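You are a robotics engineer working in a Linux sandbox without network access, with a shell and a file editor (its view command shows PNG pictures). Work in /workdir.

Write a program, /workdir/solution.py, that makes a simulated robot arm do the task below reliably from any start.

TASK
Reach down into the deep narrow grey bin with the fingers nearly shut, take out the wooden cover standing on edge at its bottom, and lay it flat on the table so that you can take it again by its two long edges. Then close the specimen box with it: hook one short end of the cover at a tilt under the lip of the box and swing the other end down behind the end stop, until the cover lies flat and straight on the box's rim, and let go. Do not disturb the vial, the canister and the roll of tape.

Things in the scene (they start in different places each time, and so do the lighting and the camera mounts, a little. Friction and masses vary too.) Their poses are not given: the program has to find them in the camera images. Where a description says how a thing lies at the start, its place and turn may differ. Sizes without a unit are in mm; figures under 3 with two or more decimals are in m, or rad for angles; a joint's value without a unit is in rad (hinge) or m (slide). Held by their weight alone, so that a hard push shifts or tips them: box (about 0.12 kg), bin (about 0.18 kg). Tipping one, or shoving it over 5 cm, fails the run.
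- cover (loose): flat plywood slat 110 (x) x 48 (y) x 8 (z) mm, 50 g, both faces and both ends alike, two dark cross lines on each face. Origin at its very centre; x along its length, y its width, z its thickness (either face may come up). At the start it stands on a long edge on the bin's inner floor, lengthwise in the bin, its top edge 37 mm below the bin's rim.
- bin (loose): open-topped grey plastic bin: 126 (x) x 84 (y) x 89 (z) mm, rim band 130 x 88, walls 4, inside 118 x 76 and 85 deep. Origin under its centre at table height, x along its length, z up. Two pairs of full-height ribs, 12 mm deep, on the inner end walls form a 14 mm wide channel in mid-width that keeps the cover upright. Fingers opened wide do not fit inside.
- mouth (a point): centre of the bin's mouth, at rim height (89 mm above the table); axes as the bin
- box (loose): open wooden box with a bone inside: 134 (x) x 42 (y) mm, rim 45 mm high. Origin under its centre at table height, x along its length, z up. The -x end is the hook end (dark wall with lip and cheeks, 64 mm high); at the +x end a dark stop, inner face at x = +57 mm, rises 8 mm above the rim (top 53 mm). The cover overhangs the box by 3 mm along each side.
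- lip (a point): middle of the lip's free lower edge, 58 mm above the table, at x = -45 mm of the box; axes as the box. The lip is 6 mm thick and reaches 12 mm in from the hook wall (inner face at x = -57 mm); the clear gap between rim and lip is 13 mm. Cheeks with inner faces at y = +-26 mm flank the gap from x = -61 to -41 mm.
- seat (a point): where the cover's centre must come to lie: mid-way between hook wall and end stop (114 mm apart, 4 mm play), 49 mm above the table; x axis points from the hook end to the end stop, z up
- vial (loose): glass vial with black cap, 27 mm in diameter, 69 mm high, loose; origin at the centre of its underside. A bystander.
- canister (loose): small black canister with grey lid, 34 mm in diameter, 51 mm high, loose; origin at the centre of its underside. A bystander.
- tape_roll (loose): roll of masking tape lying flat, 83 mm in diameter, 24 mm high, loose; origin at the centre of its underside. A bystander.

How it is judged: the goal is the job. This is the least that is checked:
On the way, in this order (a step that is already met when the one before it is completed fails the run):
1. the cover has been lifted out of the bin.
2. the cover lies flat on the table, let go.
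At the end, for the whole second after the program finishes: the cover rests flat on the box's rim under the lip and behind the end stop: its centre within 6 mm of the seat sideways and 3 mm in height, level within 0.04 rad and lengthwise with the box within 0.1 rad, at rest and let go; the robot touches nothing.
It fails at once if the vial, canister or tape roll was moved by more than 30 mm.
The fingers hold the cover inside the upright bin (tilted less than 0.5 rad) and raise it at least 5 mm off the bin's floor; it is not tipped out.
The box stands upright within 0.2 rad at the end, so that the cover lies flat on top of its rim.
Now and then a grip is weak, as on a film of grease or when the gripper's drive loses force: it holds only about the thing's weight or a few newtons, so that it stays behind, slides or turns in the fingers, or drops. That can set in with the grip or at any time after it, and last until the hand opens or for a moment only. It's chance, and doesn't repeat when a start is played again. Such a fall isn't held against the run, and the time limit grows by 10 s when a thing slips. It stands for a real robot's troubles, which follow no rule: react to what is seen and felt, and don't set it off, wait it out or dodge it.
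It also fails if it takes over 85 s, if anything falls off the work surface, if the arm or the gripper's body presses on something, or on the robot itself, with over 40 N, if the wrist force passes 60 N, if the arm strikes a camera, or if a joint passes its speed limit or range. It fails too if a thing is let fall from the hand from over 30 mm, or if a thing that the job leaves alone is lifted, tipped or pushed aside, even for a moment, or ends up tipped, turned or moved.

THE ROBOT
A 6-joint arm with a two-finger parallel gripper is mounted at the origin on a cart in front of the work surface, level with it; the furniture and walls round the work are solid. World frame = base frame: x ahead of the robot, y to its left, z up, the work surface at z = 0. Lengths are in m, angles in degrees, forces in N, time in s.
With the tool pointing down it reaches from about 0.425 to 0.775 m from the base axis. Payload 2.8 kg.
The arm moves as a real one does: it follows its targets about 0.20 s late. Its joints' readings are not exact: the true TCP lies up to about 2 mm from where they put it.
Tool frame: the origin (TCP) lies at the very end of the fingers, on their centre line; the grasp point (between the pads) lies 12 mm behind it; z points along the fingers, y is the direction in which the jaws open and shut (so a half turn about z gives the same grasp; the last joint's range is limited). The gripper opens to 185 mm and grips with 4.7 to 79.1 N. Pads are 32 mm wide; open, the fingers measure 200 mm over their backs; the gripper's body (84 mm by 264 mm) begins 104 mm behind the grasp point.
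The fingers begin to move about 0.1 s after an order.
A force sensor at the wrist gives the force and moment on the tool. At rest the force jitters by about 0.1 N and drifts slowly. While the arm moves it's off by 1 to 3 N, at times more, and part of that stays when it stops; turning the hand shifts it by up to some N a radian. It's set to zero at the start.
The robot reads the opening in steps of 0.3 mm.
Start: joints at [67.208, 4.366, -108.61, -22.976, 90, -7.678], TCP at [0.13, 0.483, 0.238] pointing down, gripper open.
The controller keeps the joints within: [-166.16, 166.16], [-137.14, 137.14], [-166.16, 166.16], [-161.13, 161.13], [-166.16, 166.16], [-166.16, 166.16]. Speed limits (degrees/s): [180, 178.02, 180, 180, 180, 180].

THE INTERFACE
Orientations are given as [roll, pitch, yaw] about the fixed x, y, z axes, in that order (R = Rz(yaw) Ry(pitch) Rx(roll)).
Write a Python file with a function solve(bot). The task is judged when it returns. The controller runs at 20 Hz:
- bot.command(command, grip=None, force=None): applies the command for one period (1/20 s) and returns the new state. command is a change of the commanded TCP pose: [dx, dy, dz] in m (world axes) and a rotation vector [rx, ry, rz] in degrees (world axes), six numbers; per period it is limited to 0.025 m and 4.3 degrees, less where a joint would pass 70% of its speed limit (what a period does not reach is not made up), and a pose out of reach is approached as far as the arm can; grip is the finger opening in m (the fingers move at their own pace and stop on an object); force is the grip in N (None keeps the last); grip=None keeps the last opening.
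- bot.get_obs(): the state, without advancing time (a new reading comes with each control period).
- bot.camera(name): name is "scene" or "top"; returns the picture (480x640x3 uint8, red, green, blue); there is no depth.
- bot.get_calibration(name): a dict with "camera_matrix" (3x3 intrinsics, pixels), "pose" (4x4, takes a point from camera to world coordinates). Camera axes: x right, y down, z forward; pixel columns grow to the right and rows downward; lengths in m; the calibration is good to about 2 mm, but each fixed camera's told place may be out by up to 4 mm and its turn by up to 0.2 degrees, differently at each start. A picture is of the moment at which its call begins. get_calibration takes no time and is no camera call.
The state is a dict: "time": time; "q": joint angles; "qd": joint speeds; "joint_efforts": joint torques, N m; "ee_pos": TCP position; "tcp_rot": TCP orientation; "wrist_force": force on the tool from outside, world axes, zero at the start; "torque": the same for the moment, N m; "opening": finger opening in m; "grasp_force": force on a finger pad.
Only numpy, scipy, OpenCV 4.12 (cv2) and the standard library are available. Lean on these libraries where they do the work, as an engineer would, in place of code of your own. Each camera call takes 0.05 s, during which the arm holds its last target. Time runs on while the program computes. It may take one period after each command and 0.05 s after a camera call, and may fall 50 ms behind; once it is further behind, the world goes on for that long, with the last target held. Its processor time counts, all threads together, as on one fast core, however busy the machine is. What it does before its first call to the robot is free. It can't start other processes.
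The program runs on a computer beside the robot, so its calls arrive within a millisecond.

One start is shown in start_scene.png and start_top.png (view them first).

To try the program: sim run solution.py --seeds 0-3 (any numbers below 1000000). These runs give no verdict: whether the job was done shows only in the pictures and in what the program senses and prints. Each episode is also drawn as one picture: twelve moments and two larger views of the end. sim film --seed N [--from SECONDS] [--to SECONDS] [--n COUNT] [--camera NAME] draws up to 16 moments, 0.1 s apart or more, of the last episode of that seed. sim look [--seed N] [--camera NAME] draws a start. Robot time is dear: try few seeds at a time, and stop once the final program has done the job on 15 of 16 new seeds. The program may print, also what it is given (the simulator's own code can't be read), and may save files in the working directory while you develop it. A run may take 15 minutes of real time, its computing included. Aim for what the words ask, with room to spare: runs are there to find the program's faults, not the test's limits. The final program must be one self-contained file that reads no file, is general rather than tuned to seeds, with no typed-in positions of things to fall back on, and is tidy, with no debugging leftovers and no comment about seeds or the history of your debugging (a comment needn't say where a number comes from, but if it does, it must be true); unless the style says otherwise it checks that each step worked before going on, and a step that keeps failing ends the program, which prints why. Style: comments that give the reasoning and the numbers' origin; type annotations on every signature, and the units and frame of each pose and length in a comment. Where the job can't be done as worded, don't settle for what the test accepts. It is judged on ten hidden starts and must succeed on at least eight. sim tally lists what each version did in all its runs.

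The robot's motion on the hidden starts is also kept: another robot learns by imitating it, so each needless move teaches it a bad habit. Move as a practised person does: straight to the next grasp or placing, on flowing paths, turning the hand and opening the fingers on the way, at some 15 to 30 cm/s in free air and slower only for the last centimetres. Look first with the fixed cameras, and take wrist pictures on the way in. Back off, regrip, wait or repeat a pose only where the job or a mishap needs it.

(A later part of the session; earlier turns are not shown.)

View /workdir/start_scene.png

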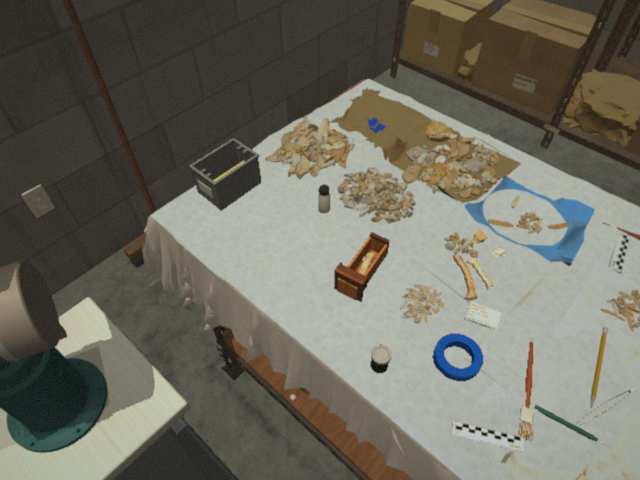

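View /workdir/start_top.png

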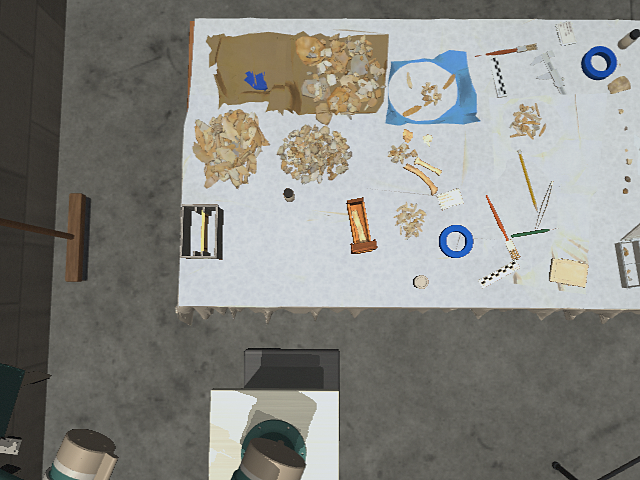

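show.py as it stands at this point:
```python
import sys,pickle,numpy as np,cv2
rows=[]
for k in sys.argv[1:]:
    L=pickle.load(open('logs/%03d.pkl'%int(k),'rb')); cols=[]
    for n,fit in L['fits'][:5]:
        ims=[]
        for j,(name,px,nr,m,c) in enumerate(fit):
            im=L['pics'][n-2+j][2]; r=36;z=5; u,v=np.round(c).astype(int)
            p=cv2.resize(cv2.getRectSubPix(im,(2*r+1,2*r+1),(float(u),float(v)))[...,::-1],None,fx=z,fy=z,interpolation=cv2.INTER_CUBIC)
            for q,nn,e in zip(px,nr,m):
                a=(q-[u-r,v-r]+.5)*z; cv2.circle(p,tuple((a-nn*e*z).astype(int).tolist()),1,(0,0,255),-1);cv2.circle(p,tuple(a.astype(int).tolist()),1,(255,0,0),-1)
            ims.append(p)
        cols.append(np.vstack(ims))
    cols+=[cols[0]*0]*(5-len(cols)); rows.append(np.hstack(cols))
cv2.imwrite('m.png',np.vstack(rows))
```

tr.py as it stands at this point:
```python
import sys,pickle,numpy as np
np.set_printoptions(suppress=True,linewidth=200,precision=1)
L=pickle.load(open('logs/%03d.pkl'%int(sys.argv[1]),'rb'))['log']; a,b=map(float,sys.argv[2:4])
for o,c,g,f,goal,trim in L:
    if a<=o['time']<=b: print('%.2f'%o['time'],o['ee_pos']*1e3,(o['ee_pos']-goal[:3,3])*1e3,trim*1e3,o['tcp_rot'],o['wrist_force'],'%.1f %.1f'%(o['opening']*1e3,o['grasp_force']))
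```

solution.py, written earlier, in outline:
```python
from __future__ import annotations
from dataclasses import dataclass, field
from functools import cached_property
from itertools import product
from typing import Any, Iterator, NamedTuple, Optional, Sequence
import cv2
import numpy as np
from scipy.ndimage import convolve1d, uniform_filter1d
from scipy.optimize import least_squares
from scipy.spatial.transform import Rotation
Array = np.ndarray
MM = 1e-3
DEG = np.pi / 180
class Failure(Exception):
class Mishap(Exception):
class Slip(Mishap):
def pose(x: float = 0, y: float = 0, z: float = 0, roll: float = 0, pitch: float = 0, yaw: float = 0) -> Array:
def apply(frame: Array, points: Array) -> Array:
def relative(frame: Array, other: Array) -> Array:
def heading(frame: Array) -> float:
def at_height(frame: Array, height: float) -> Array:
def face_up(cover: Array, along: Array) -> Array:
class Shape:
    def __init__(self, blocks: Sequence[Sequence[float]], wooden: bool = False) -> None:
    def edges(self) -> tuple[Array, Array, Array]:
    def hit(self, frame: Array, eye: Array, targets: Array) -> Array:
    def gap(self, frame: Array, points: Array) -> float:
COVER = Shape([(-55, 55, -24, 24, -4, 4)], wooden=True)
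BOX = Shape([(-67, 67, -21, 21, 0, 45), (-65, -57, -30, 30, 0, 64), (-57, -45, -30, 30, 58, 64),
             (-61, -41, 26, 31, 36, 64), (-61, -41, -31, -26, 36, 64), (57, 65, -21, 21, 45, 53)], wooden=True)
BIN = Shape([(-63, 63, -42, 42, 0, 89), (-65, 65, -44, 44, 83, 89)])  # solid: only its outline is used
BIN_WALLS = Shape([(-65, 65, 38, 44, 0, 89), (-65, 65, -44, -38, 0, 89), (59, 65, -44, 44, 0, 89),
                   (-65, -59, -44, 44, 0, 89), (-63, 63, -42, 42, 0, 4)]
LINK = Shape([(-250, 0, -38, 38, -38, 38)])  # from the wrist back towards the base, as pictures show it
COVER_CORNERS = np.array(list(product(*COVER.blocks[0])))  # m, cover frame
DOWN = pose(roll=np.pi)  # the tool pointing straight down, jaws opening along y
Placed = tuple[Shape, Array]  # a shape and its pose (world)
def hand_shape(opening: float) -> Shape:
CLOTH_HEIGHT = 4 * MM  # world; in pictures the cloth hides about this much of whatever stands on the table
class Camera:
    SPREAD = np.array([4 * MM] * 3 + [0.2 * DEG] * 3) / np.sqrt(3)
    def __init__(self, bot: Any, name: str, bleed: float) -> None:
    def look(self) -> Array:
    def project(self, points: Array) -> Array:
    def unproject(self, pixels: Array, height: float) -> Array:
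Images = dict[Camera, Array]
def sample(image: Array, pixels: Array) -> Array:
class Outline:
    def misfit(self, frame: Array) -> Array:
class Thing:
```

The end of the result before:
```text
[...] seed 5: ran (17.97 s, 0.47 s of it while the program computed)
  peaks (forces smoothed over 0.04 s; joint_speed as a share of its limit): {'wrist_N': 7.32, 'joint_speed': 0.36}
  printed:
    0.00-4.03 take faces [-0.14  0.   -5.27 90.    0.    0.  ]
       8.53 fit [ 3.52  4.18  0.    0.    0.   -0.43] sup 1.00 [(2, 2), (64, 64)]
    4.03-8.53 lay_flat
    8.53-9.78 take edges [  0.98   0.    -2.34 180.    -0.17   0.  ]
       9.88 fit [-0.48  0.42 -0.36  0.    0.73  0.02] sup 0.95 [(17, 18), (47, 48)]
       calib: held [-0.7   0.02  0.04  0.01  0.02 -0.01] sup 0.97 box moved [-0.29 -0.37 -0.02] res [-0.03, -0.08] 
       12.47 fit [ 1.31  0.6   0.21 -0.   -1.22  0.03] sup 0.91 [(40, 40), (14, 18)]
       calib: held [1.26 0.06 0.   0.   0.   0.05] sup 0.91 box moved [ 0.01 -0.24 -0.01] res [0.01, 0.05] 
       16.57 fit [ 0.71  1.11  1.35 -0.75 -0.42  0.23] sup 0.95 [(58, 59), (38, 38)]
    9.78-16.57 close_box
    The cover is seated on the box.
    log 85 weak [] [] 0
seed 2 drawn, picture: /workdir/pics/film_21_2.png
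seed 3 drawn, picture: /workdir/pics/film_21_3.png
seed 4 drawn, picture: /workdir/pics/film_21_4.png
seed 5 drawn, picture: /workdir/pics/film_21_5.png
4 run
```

```bash
cd /workdir; python3 show.py 564 177; python3 tr.py 177 13.1 16
```

View /workdir/m.png

View /workdir/pics/part_0_1.png

```text
13.13 [596.8 111.9  76.1] [ 1.9 -0.5  2.9] [-1.  -1.  -1.6] [-179.9  -10.4  -19.2] [ 0.6  3.7 -1. ] 47.7 35.0
13.18 [597.  111.9  75.9] [ 2.  -0.5  2.7] [-1.2 -1.  -1.8] [-179.9  -10.4  -19.2] [ 1.1  3.8 -0.5] 47.7 35.0
13.23 [596.7 111.9  75.4] [ 1.7 -0.5  2.2] [-1.4 -0.9 -2. ] [-179.9  -10.4  -19.2] [ 0.7  4.  -0.7] 47.7 35.0
13.38 [594.8 111.9  73.2] [-0.2 -0.5  0. ] [-1.7 -0.9 -2.2] [-180.   -10.2  -19.2] [ 0.3  4.2 -0.9] 47.7 35.0
13.43 [594.5 111.9  72.8] [-0.3 -0.5 -0.2] [-1.6 -0.8 -2.2] [-180.   -10.2  -19.2] [ 0.7  4.2 -1. ] 47.7 35.0
13.48 [594.2 112.   72.6] [-0.1 -0.6  0.1] [-1.6 -0.7 -2.2] [-180.   -10.2  -19.2] [ 0.6  3.9 -0.8] 47.7 35.0
13.53 [593.9 112.1  72.2] [ 0.4 -0.7  0.7] [-1.5 -0.7 -2.1] [-180.   -10.2  -19.2] [ 0.7  3.8 -0.9] 47.7 35.0
13.58 [593.5 112.3  71.7] [ 1.3 -0.9  1.8] [-1.4 -0.6 -2.1] [-180.   -10.2  -19.2] [ 0.7  4.  -0.6] 47.7 35.0
13.63 [592.7 112.6  70.8] [ 2.4 -1.2  3. ] [-1.4 -0.5 -2. ] [-180.   -10.2  -19.2] [ 0.8  4.1 -0.6] 47.7 35.0
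13.68 [591.6 113.   69.5] [ 3.4 -1.4  4.1] [-1.4 -0.5 -2.1] [-180.   -10.2  -19.2] [ 0.5  4.2 -0.4] 47.7 35.0
13.73 [590.1 113.4  67.8] [ 4.1 -1.6  4.6] [-1.5 -0.4 -2.2] [-180.   -10.2  -19.2] [ 0.7  3.7 -0.6] 47.7 35.0
13.78 [588.3 114.   65.7] [ 4.4 -1.7  4.4] [-1.5 -0.3 -2.2] [-180.   -10.2  -19.2] [ 0.5  3.7 -0.7] 47.7 35.0
13.83 [586.2 114.7  63.5] [ 4.3 -1.7  3.5] [-1.5 -0.2 -2.3] [-180.   -10.1  -19.2] [ 0.9  3.8 -0.8] 47.7 35.0
13.88 [584.  115.3  61.4] [ 4.1 -1.7  2.4] [-1.5 -0.2 -2.2] [180.  -10.1 -19.2] [ 0.7  3.9 -1.2] 47.7 35.0
13.93 [581.8 116.   59.7] [ 3.9 -1.7  1.1] [-1.5 -0.1 -2.1] [180.  -10.  -19.2] [ 0.5  3.8 -1.2] 47.7 35.0
13.98 [579.8 116.7  58.5] [ 3.7 -1.6  0.2] [-1.4 -0.1 -1.8] [180.  -10.  -19.2] [ 0.5  4.1 -0.7] 47.7 35.0
14.03 [577.8 117.4  57.6] [ 3.6 -1.6 -0.6] [-1.3 -0.1 -1.6] [180.  -10.  -19.2] [ 0.6  3.9 -0.5] 47.7 35.0
14.08 [575.8 118.1  56.7] [ 3.6 -1.5 -1.3] [-1.2 -0.1 -1.4] [180.  -10.  -19.2] [ 1.2  4.4 -0.9] 47.7 35.0
14.13 [573.8 118.8  55.7] [ 3.4 -1.5 -2.2] [-1.1 -0.1 -1.2] [179.9  -9.9 -19.2] [ 1.   4.3 -0.7] 47.7 35.0
14.18 [571.6 119.4  54.8] [ 3.1 -1.5 -3. ] [-0.9 -0.1 -0.9] [179.9  -9.8 -19.2] [ 0.7  3.8 -1.1] 47.7 35.0
14.23 [569.7 120.1  54.6] [ 3.1 -1.5 -3. ] [-0.7 -0.1 -0.7] [179.9  -9.8 -19.2] [ 0.5  3.8 -1. ] 47.7 35.0
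14.28 [568.1 120.7  54.9] [ 3.4 -1.5 -2.5] [-0.5 -0.1 -0.5] [179.9  -9.9 -19.2] [ 0.5  3.6 -1.3] 47.7 35.0
14.33 [566.7 121.4  55.6] [ 3.8 -1.5 -1.7] [-0.4 -0.1 -0.3] [179.9  -9.9 -19.3] [ 0.3  3.6 -1.2] 47.7 35.0
14.38 [565.2 122.1  56.2] [ 4.2 -1.4 -0.9] [-0.3 -0.1 -0. ] [180.  -10.  -19.3] [ 0.6  3.8 -0.6] 47.7 35.0
14.43 [563.7 122.8  56.7] [ 4.6 -1.4 -0.2] [-0.2 -0.1  0.2] [180.  -10.  -19.3] [ 0.9  3.5 -0.5] 47.7 35.0
14.48 [562.  123.5  57.1] [ 4.8 -1.4  0.3] [-0.3 -0.1  0.3] [-180.   -10.1  -19.3] [ 0.9  3.6 -0.3] 47.7 35.0
14.53 [560.3 124.1  57.4] [ 5.  -1.4  0.7] [-0.3 -0.1  0.3] [-180.   -10.1  -19.3] [ 0.9  3.5 -0.2] 47.7 35.0
14.58 [558.5 124.8  57.5] [ 5.  -1.4  1. ] [-0.4 -0.1  0.2] [-180.   -10.1  -19.3] [ 0.8  3.7 -0.4] 47.7 35.0
14.63 [556.7 125.4  57.5] [ 4.9 -1.4  1.2] [-0.5 -0.2  0.1] [-180.   -10.1  -19.3] [ 0.7  4.  -0.5] 47.7 35.0
14.68 [554.8 126.   57.4] [ 4.4 -1.2  1.3] [-0.6 -0.2  0. ] [-180.   -10.   -19.3] [ 0.5  4.  -1. ] 47.7 35.0
14.73 [552.9 126.5  57.1] [ 3.6 -1.1  1.4] [-0.7 -0.2 -0.1] [180.  -10.  -19.3] [ 0.5  4.  -1. ] 47.7 35.0
14.78 [551.6 126.7  57. ] [ 2.9 -1.1  1.7] [-0.7 -0.2 -0.2] [180.   -9.9 -19.3] [ 0.2  3.6 -1.3] 47.7 35.0
14.83 [551.2 126.8  57.6] [ 2.9 -1.1  2.7] [-0.7 -0.2 -0.4] [180.   -9.9 -19.3] [0.7 3.5 0.3] 47.7 35.0
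14.88 [549.8 127.3  56.9] [ 1.6 -0.7  2.6] [-0.8 -0.1 -0.6] [180.   -9.6 -19.2] [ 1.4  4.  -0.6] 47.7 35.0
14.93 [547.1 128.1  55. ] [-1.1  0.1  1.2] [-0.8 -0.1 -0.8] [179.9  -8.9 -19.2] [-0.1  3.7 -1.3] 47.7 35.0
14.98 [545.4 128.9  53.4] [-2.8  0.9  0.2] [-0.6 -0.2 -0.8] [179.8  -8.3 -19.2] [-0.   4.3 -1.3] 47.7 35.0
15.03 [545.1 129.6  52.7] [-3.1  1.6  0.1] [-0.3 -0.4 -0.7] [179.9  -7.8 -19.2] [ 0.6  3.8 -0.8] 47.7 35.0
15.08 [545.4 129.9  52.3] [-2.8  1.9  0.3] [-0.1 -0.6 -0.5] [179.9  -7.4 -19.2] [ 0.6  3.8 -0.8] 47.7 35.0
15.13 [545.6 130.   51.9] [-2.6  2.   0.4] [ 0.1 -0.8 -0.4] [179.9  -6.9 -19.2] [ 0.9  4.1 -1. ] 47.7 35.0
15.18 [545.7 130.   51.4] [-2.5  2.   0.5] [ 0.3 -1.1 -0.3] [179.9  -6.3 -19.2] [ 0.4  3.7 -1. ] 47.7 35.0
15.23 [545.8 129.9  50.9] [-2.3  1.8  0.6] [ 0.6 -1.3 -0.2] [179.9  -5.8 -19.1] [ 0.8  3.7 -0.5] 47.7 35.0
15.28 [546.  129.7  50.4] [-2.1  1.6  0.7] [ 0.8 -1.5 -0.1] [179.9  -5.2 -19.2] [ 0.8  3.5 -0.4] 47.7 35.0
15.33 [546.2 129.5  50. ] [-1.9  1.4  0.8] [ 1.  -1.7  0. ] [179.9  -4.6 -19.2] [ 1.1  3.5 -0.8] 47.7 35.0
15.38 [546.4 129.3  49.5] [-1.7  1.2  0.9] [ 1.2 -1.9  0.1] [179.9  -4.1 -19.2] [ 1.   3.9 -0.4] 47.7 35.0
15.43 [546.6 129.1  49. ] [-1.5  1.   1. ] [ 1.5 -2.1  0.2] [179.9  -3.5 -19.2] [ 0.7  3.7 -0.4] 47.7 35.0
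15.48 [546.8 128.9  48.6] [-1.2  0.8  1.1] [ 1.7 -2.3  0.2] [179.9  -2.9 -19.2] [ 0.4  3.7 -0.5] 47.7 35.0
15.53 [547.1 128.7  48.1] [-1.   0.6  1.1] [ 1.9 -2.4  0.2] [179.9  -2.4 -19.2] [ 0.8  3.5 -0.7] 47.7 35.0
15.58 [547.4 128.4  47.7] [-0.7  0.4  1.1] [ 2.  -2.5  0.3] [179.9  -1.9 -19.2] [ 0.8  3.7 -0.5] 47.7 35.0
15.63 [547.7 128.3  47.4] [-0.4  0.2  1. ] [ 2.2 -2.6  0.3] [179.9  -1.4 -19.2] [ 0.8  3.6 -0.4] 47.7 35.0
15.68 [548.  128.1  47.1] [-0.   0.   0.9] [ 2.2 -2.6  0.3] [179.9  -1.  -19.2] [ 0.7  3.7 -0.4] 47.7 35.0
15.73 [548.5 127.8  47. ] [ 0.4 -0.2  0.8] [ 2.2 -2.6  0.3] [179.9  -0.7 -19.2] [ 0.6  3.8 -0.6] 47.7 35.0
15.78 [549.  127.5  47.1] [ 1.  -0.5  0.9] [ 2.2 -2.6  0.2] [179.9  -0.5 -19.2] [ 0.6  3.8 -0.3] 47.7 35.0
15.83 [549.5 127.2  47.2] [ 1.4 -0.9  1. ] [ 2.  -2.5  0.1] [180.   -0.4 -19.2] [ 0.4  3.9 -0.3] 47.7 35.0
15.88 [549.7 126.9  47.2] [ 1.7 -1.2  1. ] [ 1.8 -2.4  0. ] [180.   -0.3 -19.2] [ 0.7  3.5 -0.2] 47.7 35.0
15.93 [549.8 126.7  47.2] [ 1.8 -1.4  1. ] [ 1.6 -2.2 -0.1] [180.   -0.2 -19.2] [ 0.7  3.9 -0.4] 47.7 35.0
15.98 [549.8 126.5  47.1] [ 1.8 -1.5  1. ] [ 1.4 -2.  -0.2] [180.   -0.2 -19.3] [ 0.6  3.8 -0.5] 47.7 35.0
```

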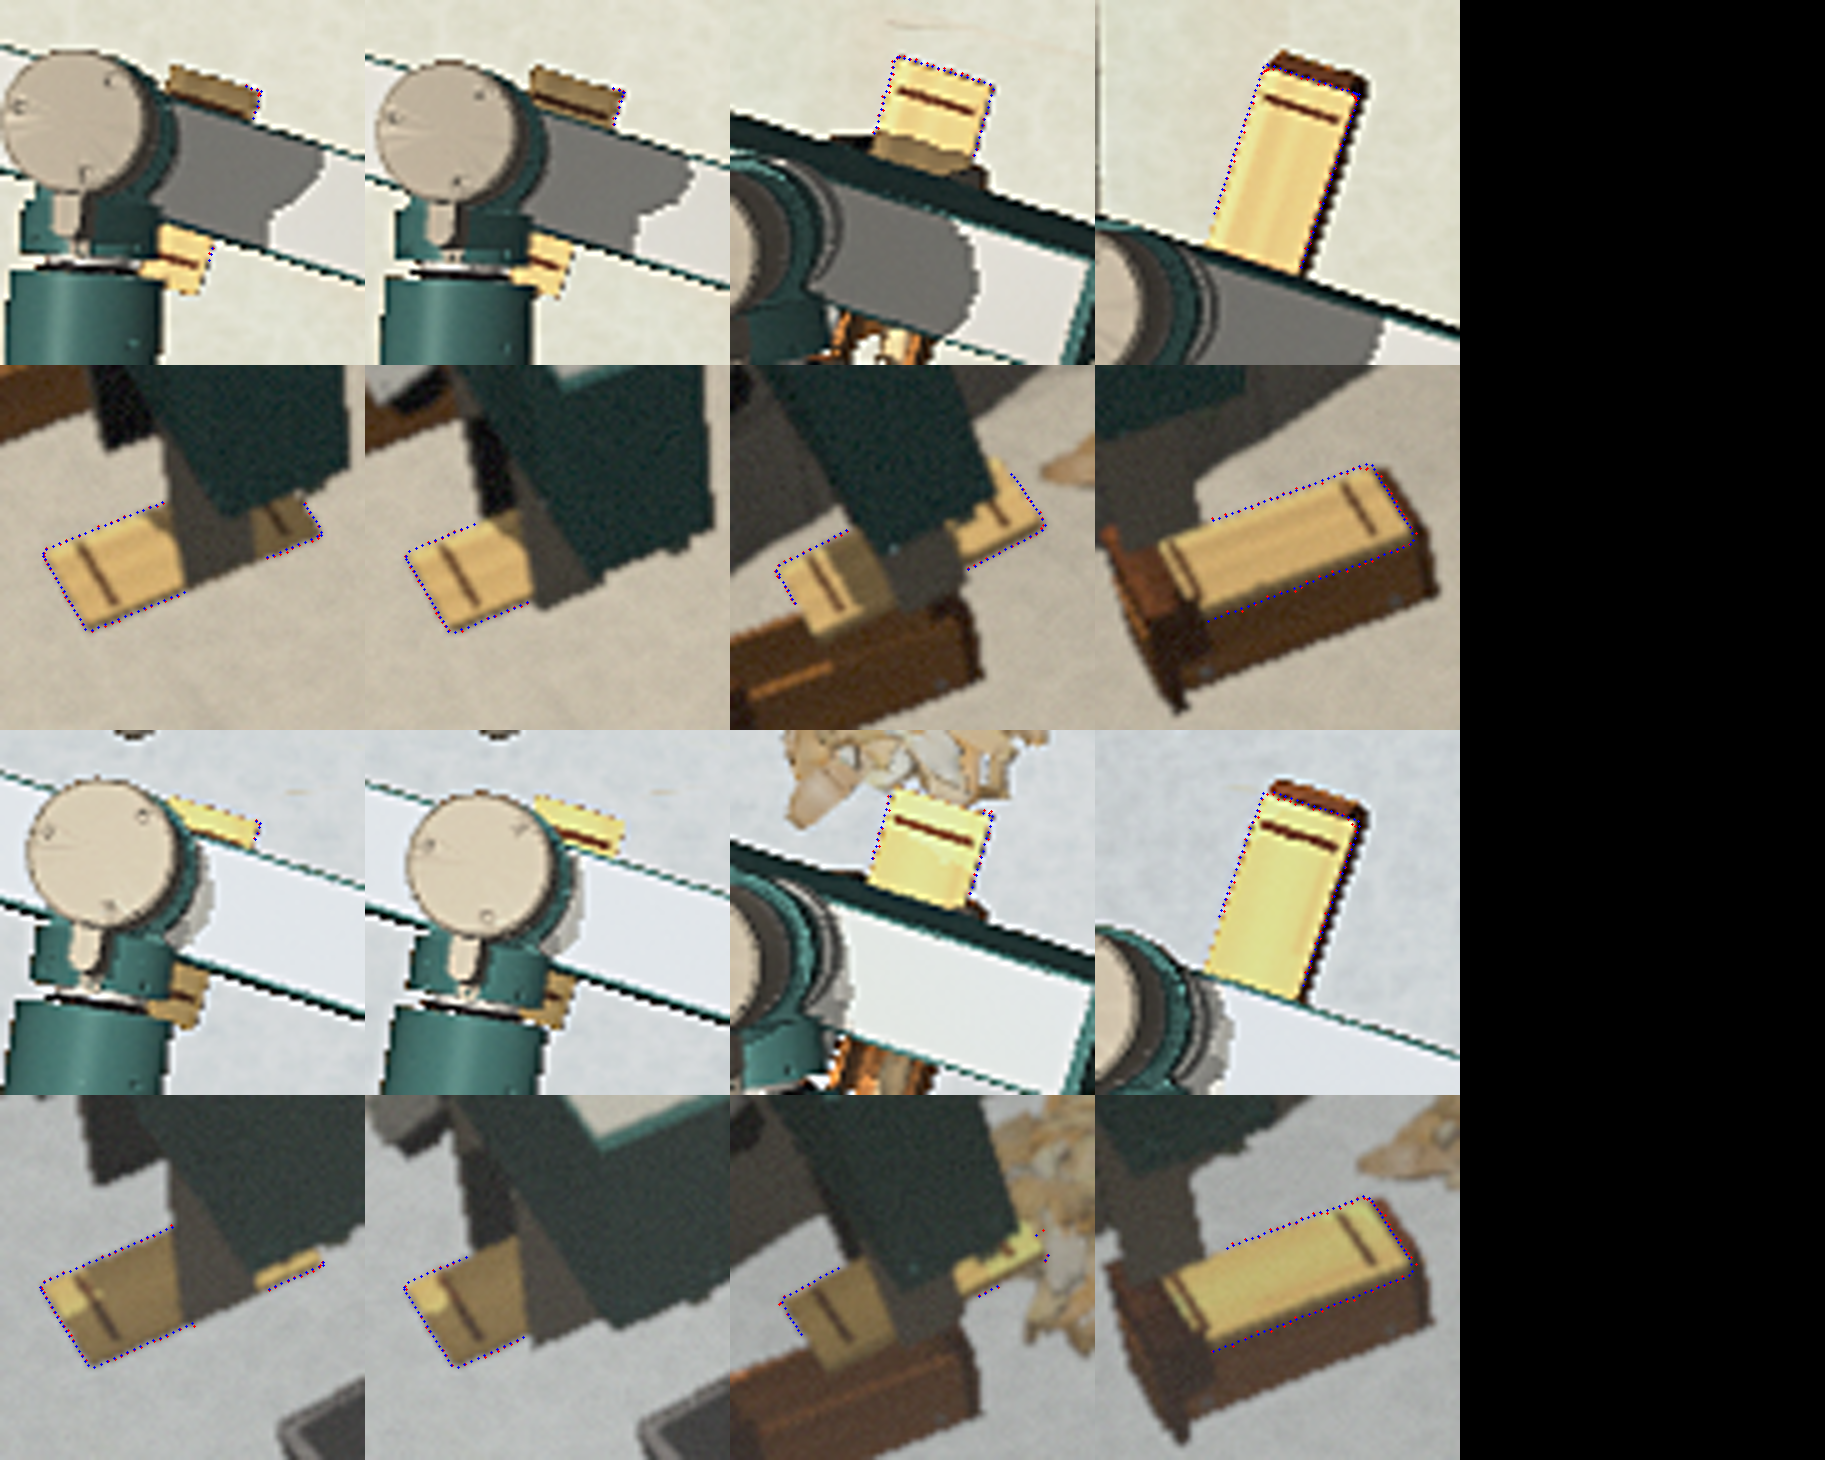

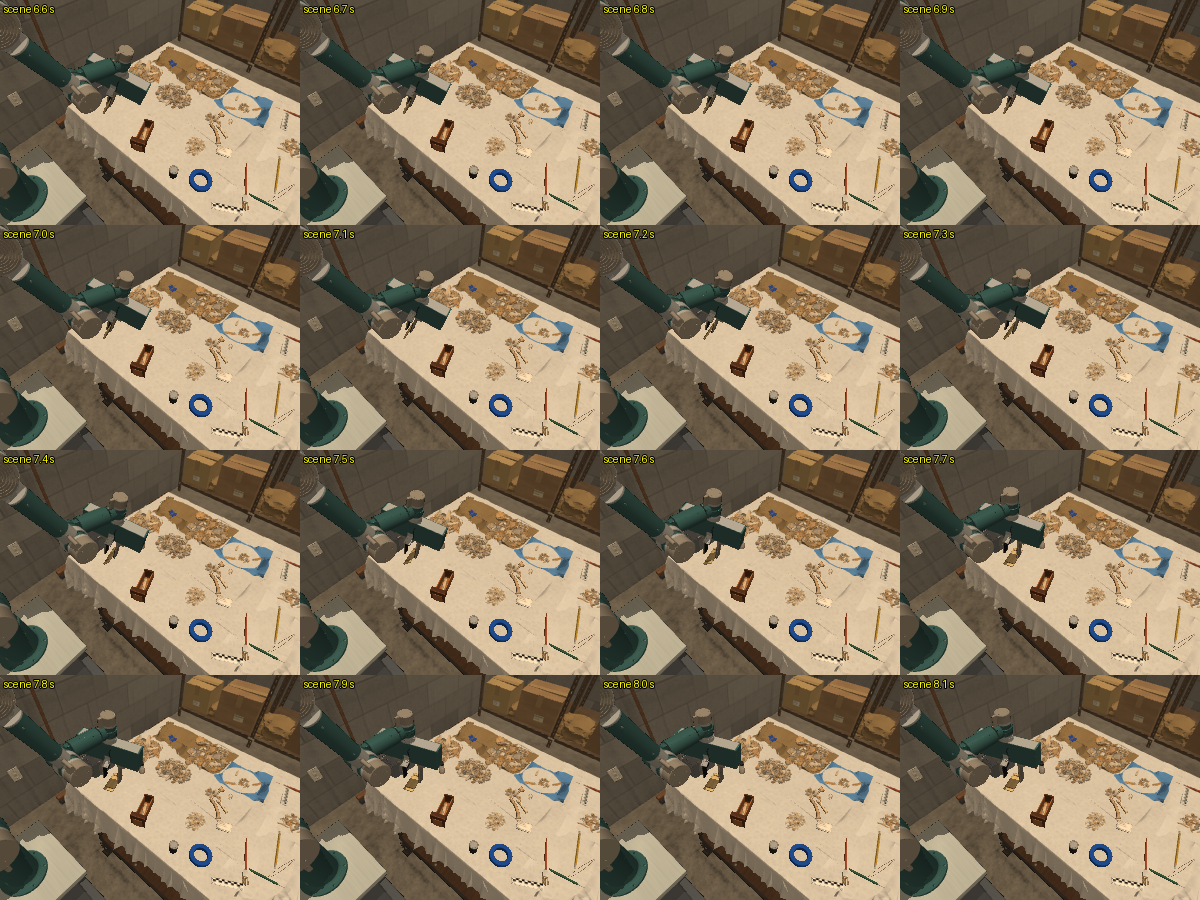

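```bash
cd /workdir; cat > kin.py <<'E'
from solution import *
import pickle,glob
np.set_printoptions(suppress=True,linewidth=200,precision=4)
logs=[pickle.load(open(f,'rb'))['log'] for f in sorted(glob.glob('logs/*.pkl'))[:4]]
Q=np.array([l[0]['q'] for L in logs for l in L])*DEG; T=np.array([pose(*l[0]['ee_pos'],*(l[0]['tcp_rot']*DEG)) for L in logs for l in L])
def fk(q,p):
    h,a2,a3,d5,d4,d6=p
    return pose(z=h,yaw=q[0])@pose(pitch=q[1])@pose(z=a2)@pose(pitch=-q[2])@pose(z=a3)@pose(pitch=q[3])@pose(y=d4,z=d5)@pose(yaw=SG*(q[4]-np.pi/2))@pose(pitch=np.pi/2)@pose(z=d6,yaw=q[5]+np.pi)
for SG in(1,-1):
    r=least_squares(lambda p:np.concatenate([(fk(q,p)-t)[:3].ravel() for q,t in zip(Q[::20],T[::20])]),[.1,.4,.4,.1,.07,.3]); print(SG,r.x,np.abs(r.fun).max())
    if np.abs(r.fun).max()<.01: P=r.x;S=SG
SG=S
def ik(t,q): return least_squares(lambda q:(fk(q,P)-t)[:3].ravel(),q).x
out=[]
for L in logs:
    t=np.array([l[0]['time'] for l in L]); q=np.array([l[0]['q'] for l in L])
    qc=np.array([ik(pose(*l[5])@l[4],l[0]['q']*DEG) for l in L])/DEG; out.append((t,q,qc))
pickle.dump(out,open('data/j.pkl','wb'))
t,q,qc=out[1]
W=1700;im=np.full((1200,W,3),255,'u1')
for j in range(6):
    y=q[0,j];m=[]
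    for i in range(len(t)):
        if i: y+=(qc[i-1,j]-y)*(1-.7**((t[i]-t[i-1])/.05))
        m.append(y)
    m=np.array(m);e=q[:,j]-m;v=np.gradient(m,t)
    cv2.line(im,(0,200*j+100),(W,200*j+100),(200,200,200))
    for s,c in((e*200,(0,0,255)),(np.tanh(v/5)*60,(255,0,0))): cv2.polylines(im,[np.c_[t*W/t[-1],200*j+100-s].astype('i4')],False,c)
cv2.imwrite('m.png',im)
E
python3 kin.py
```

View /workdir/m.png

```text
1 [0.2636 0.3639 0.2775 0.2123 0.0668 0.2797] 1.6400047986309119e-10
-1 [-0.1678  0.3739  0.2626  0.2227  0.0667 -0.1345] 0.6671998502656004
```

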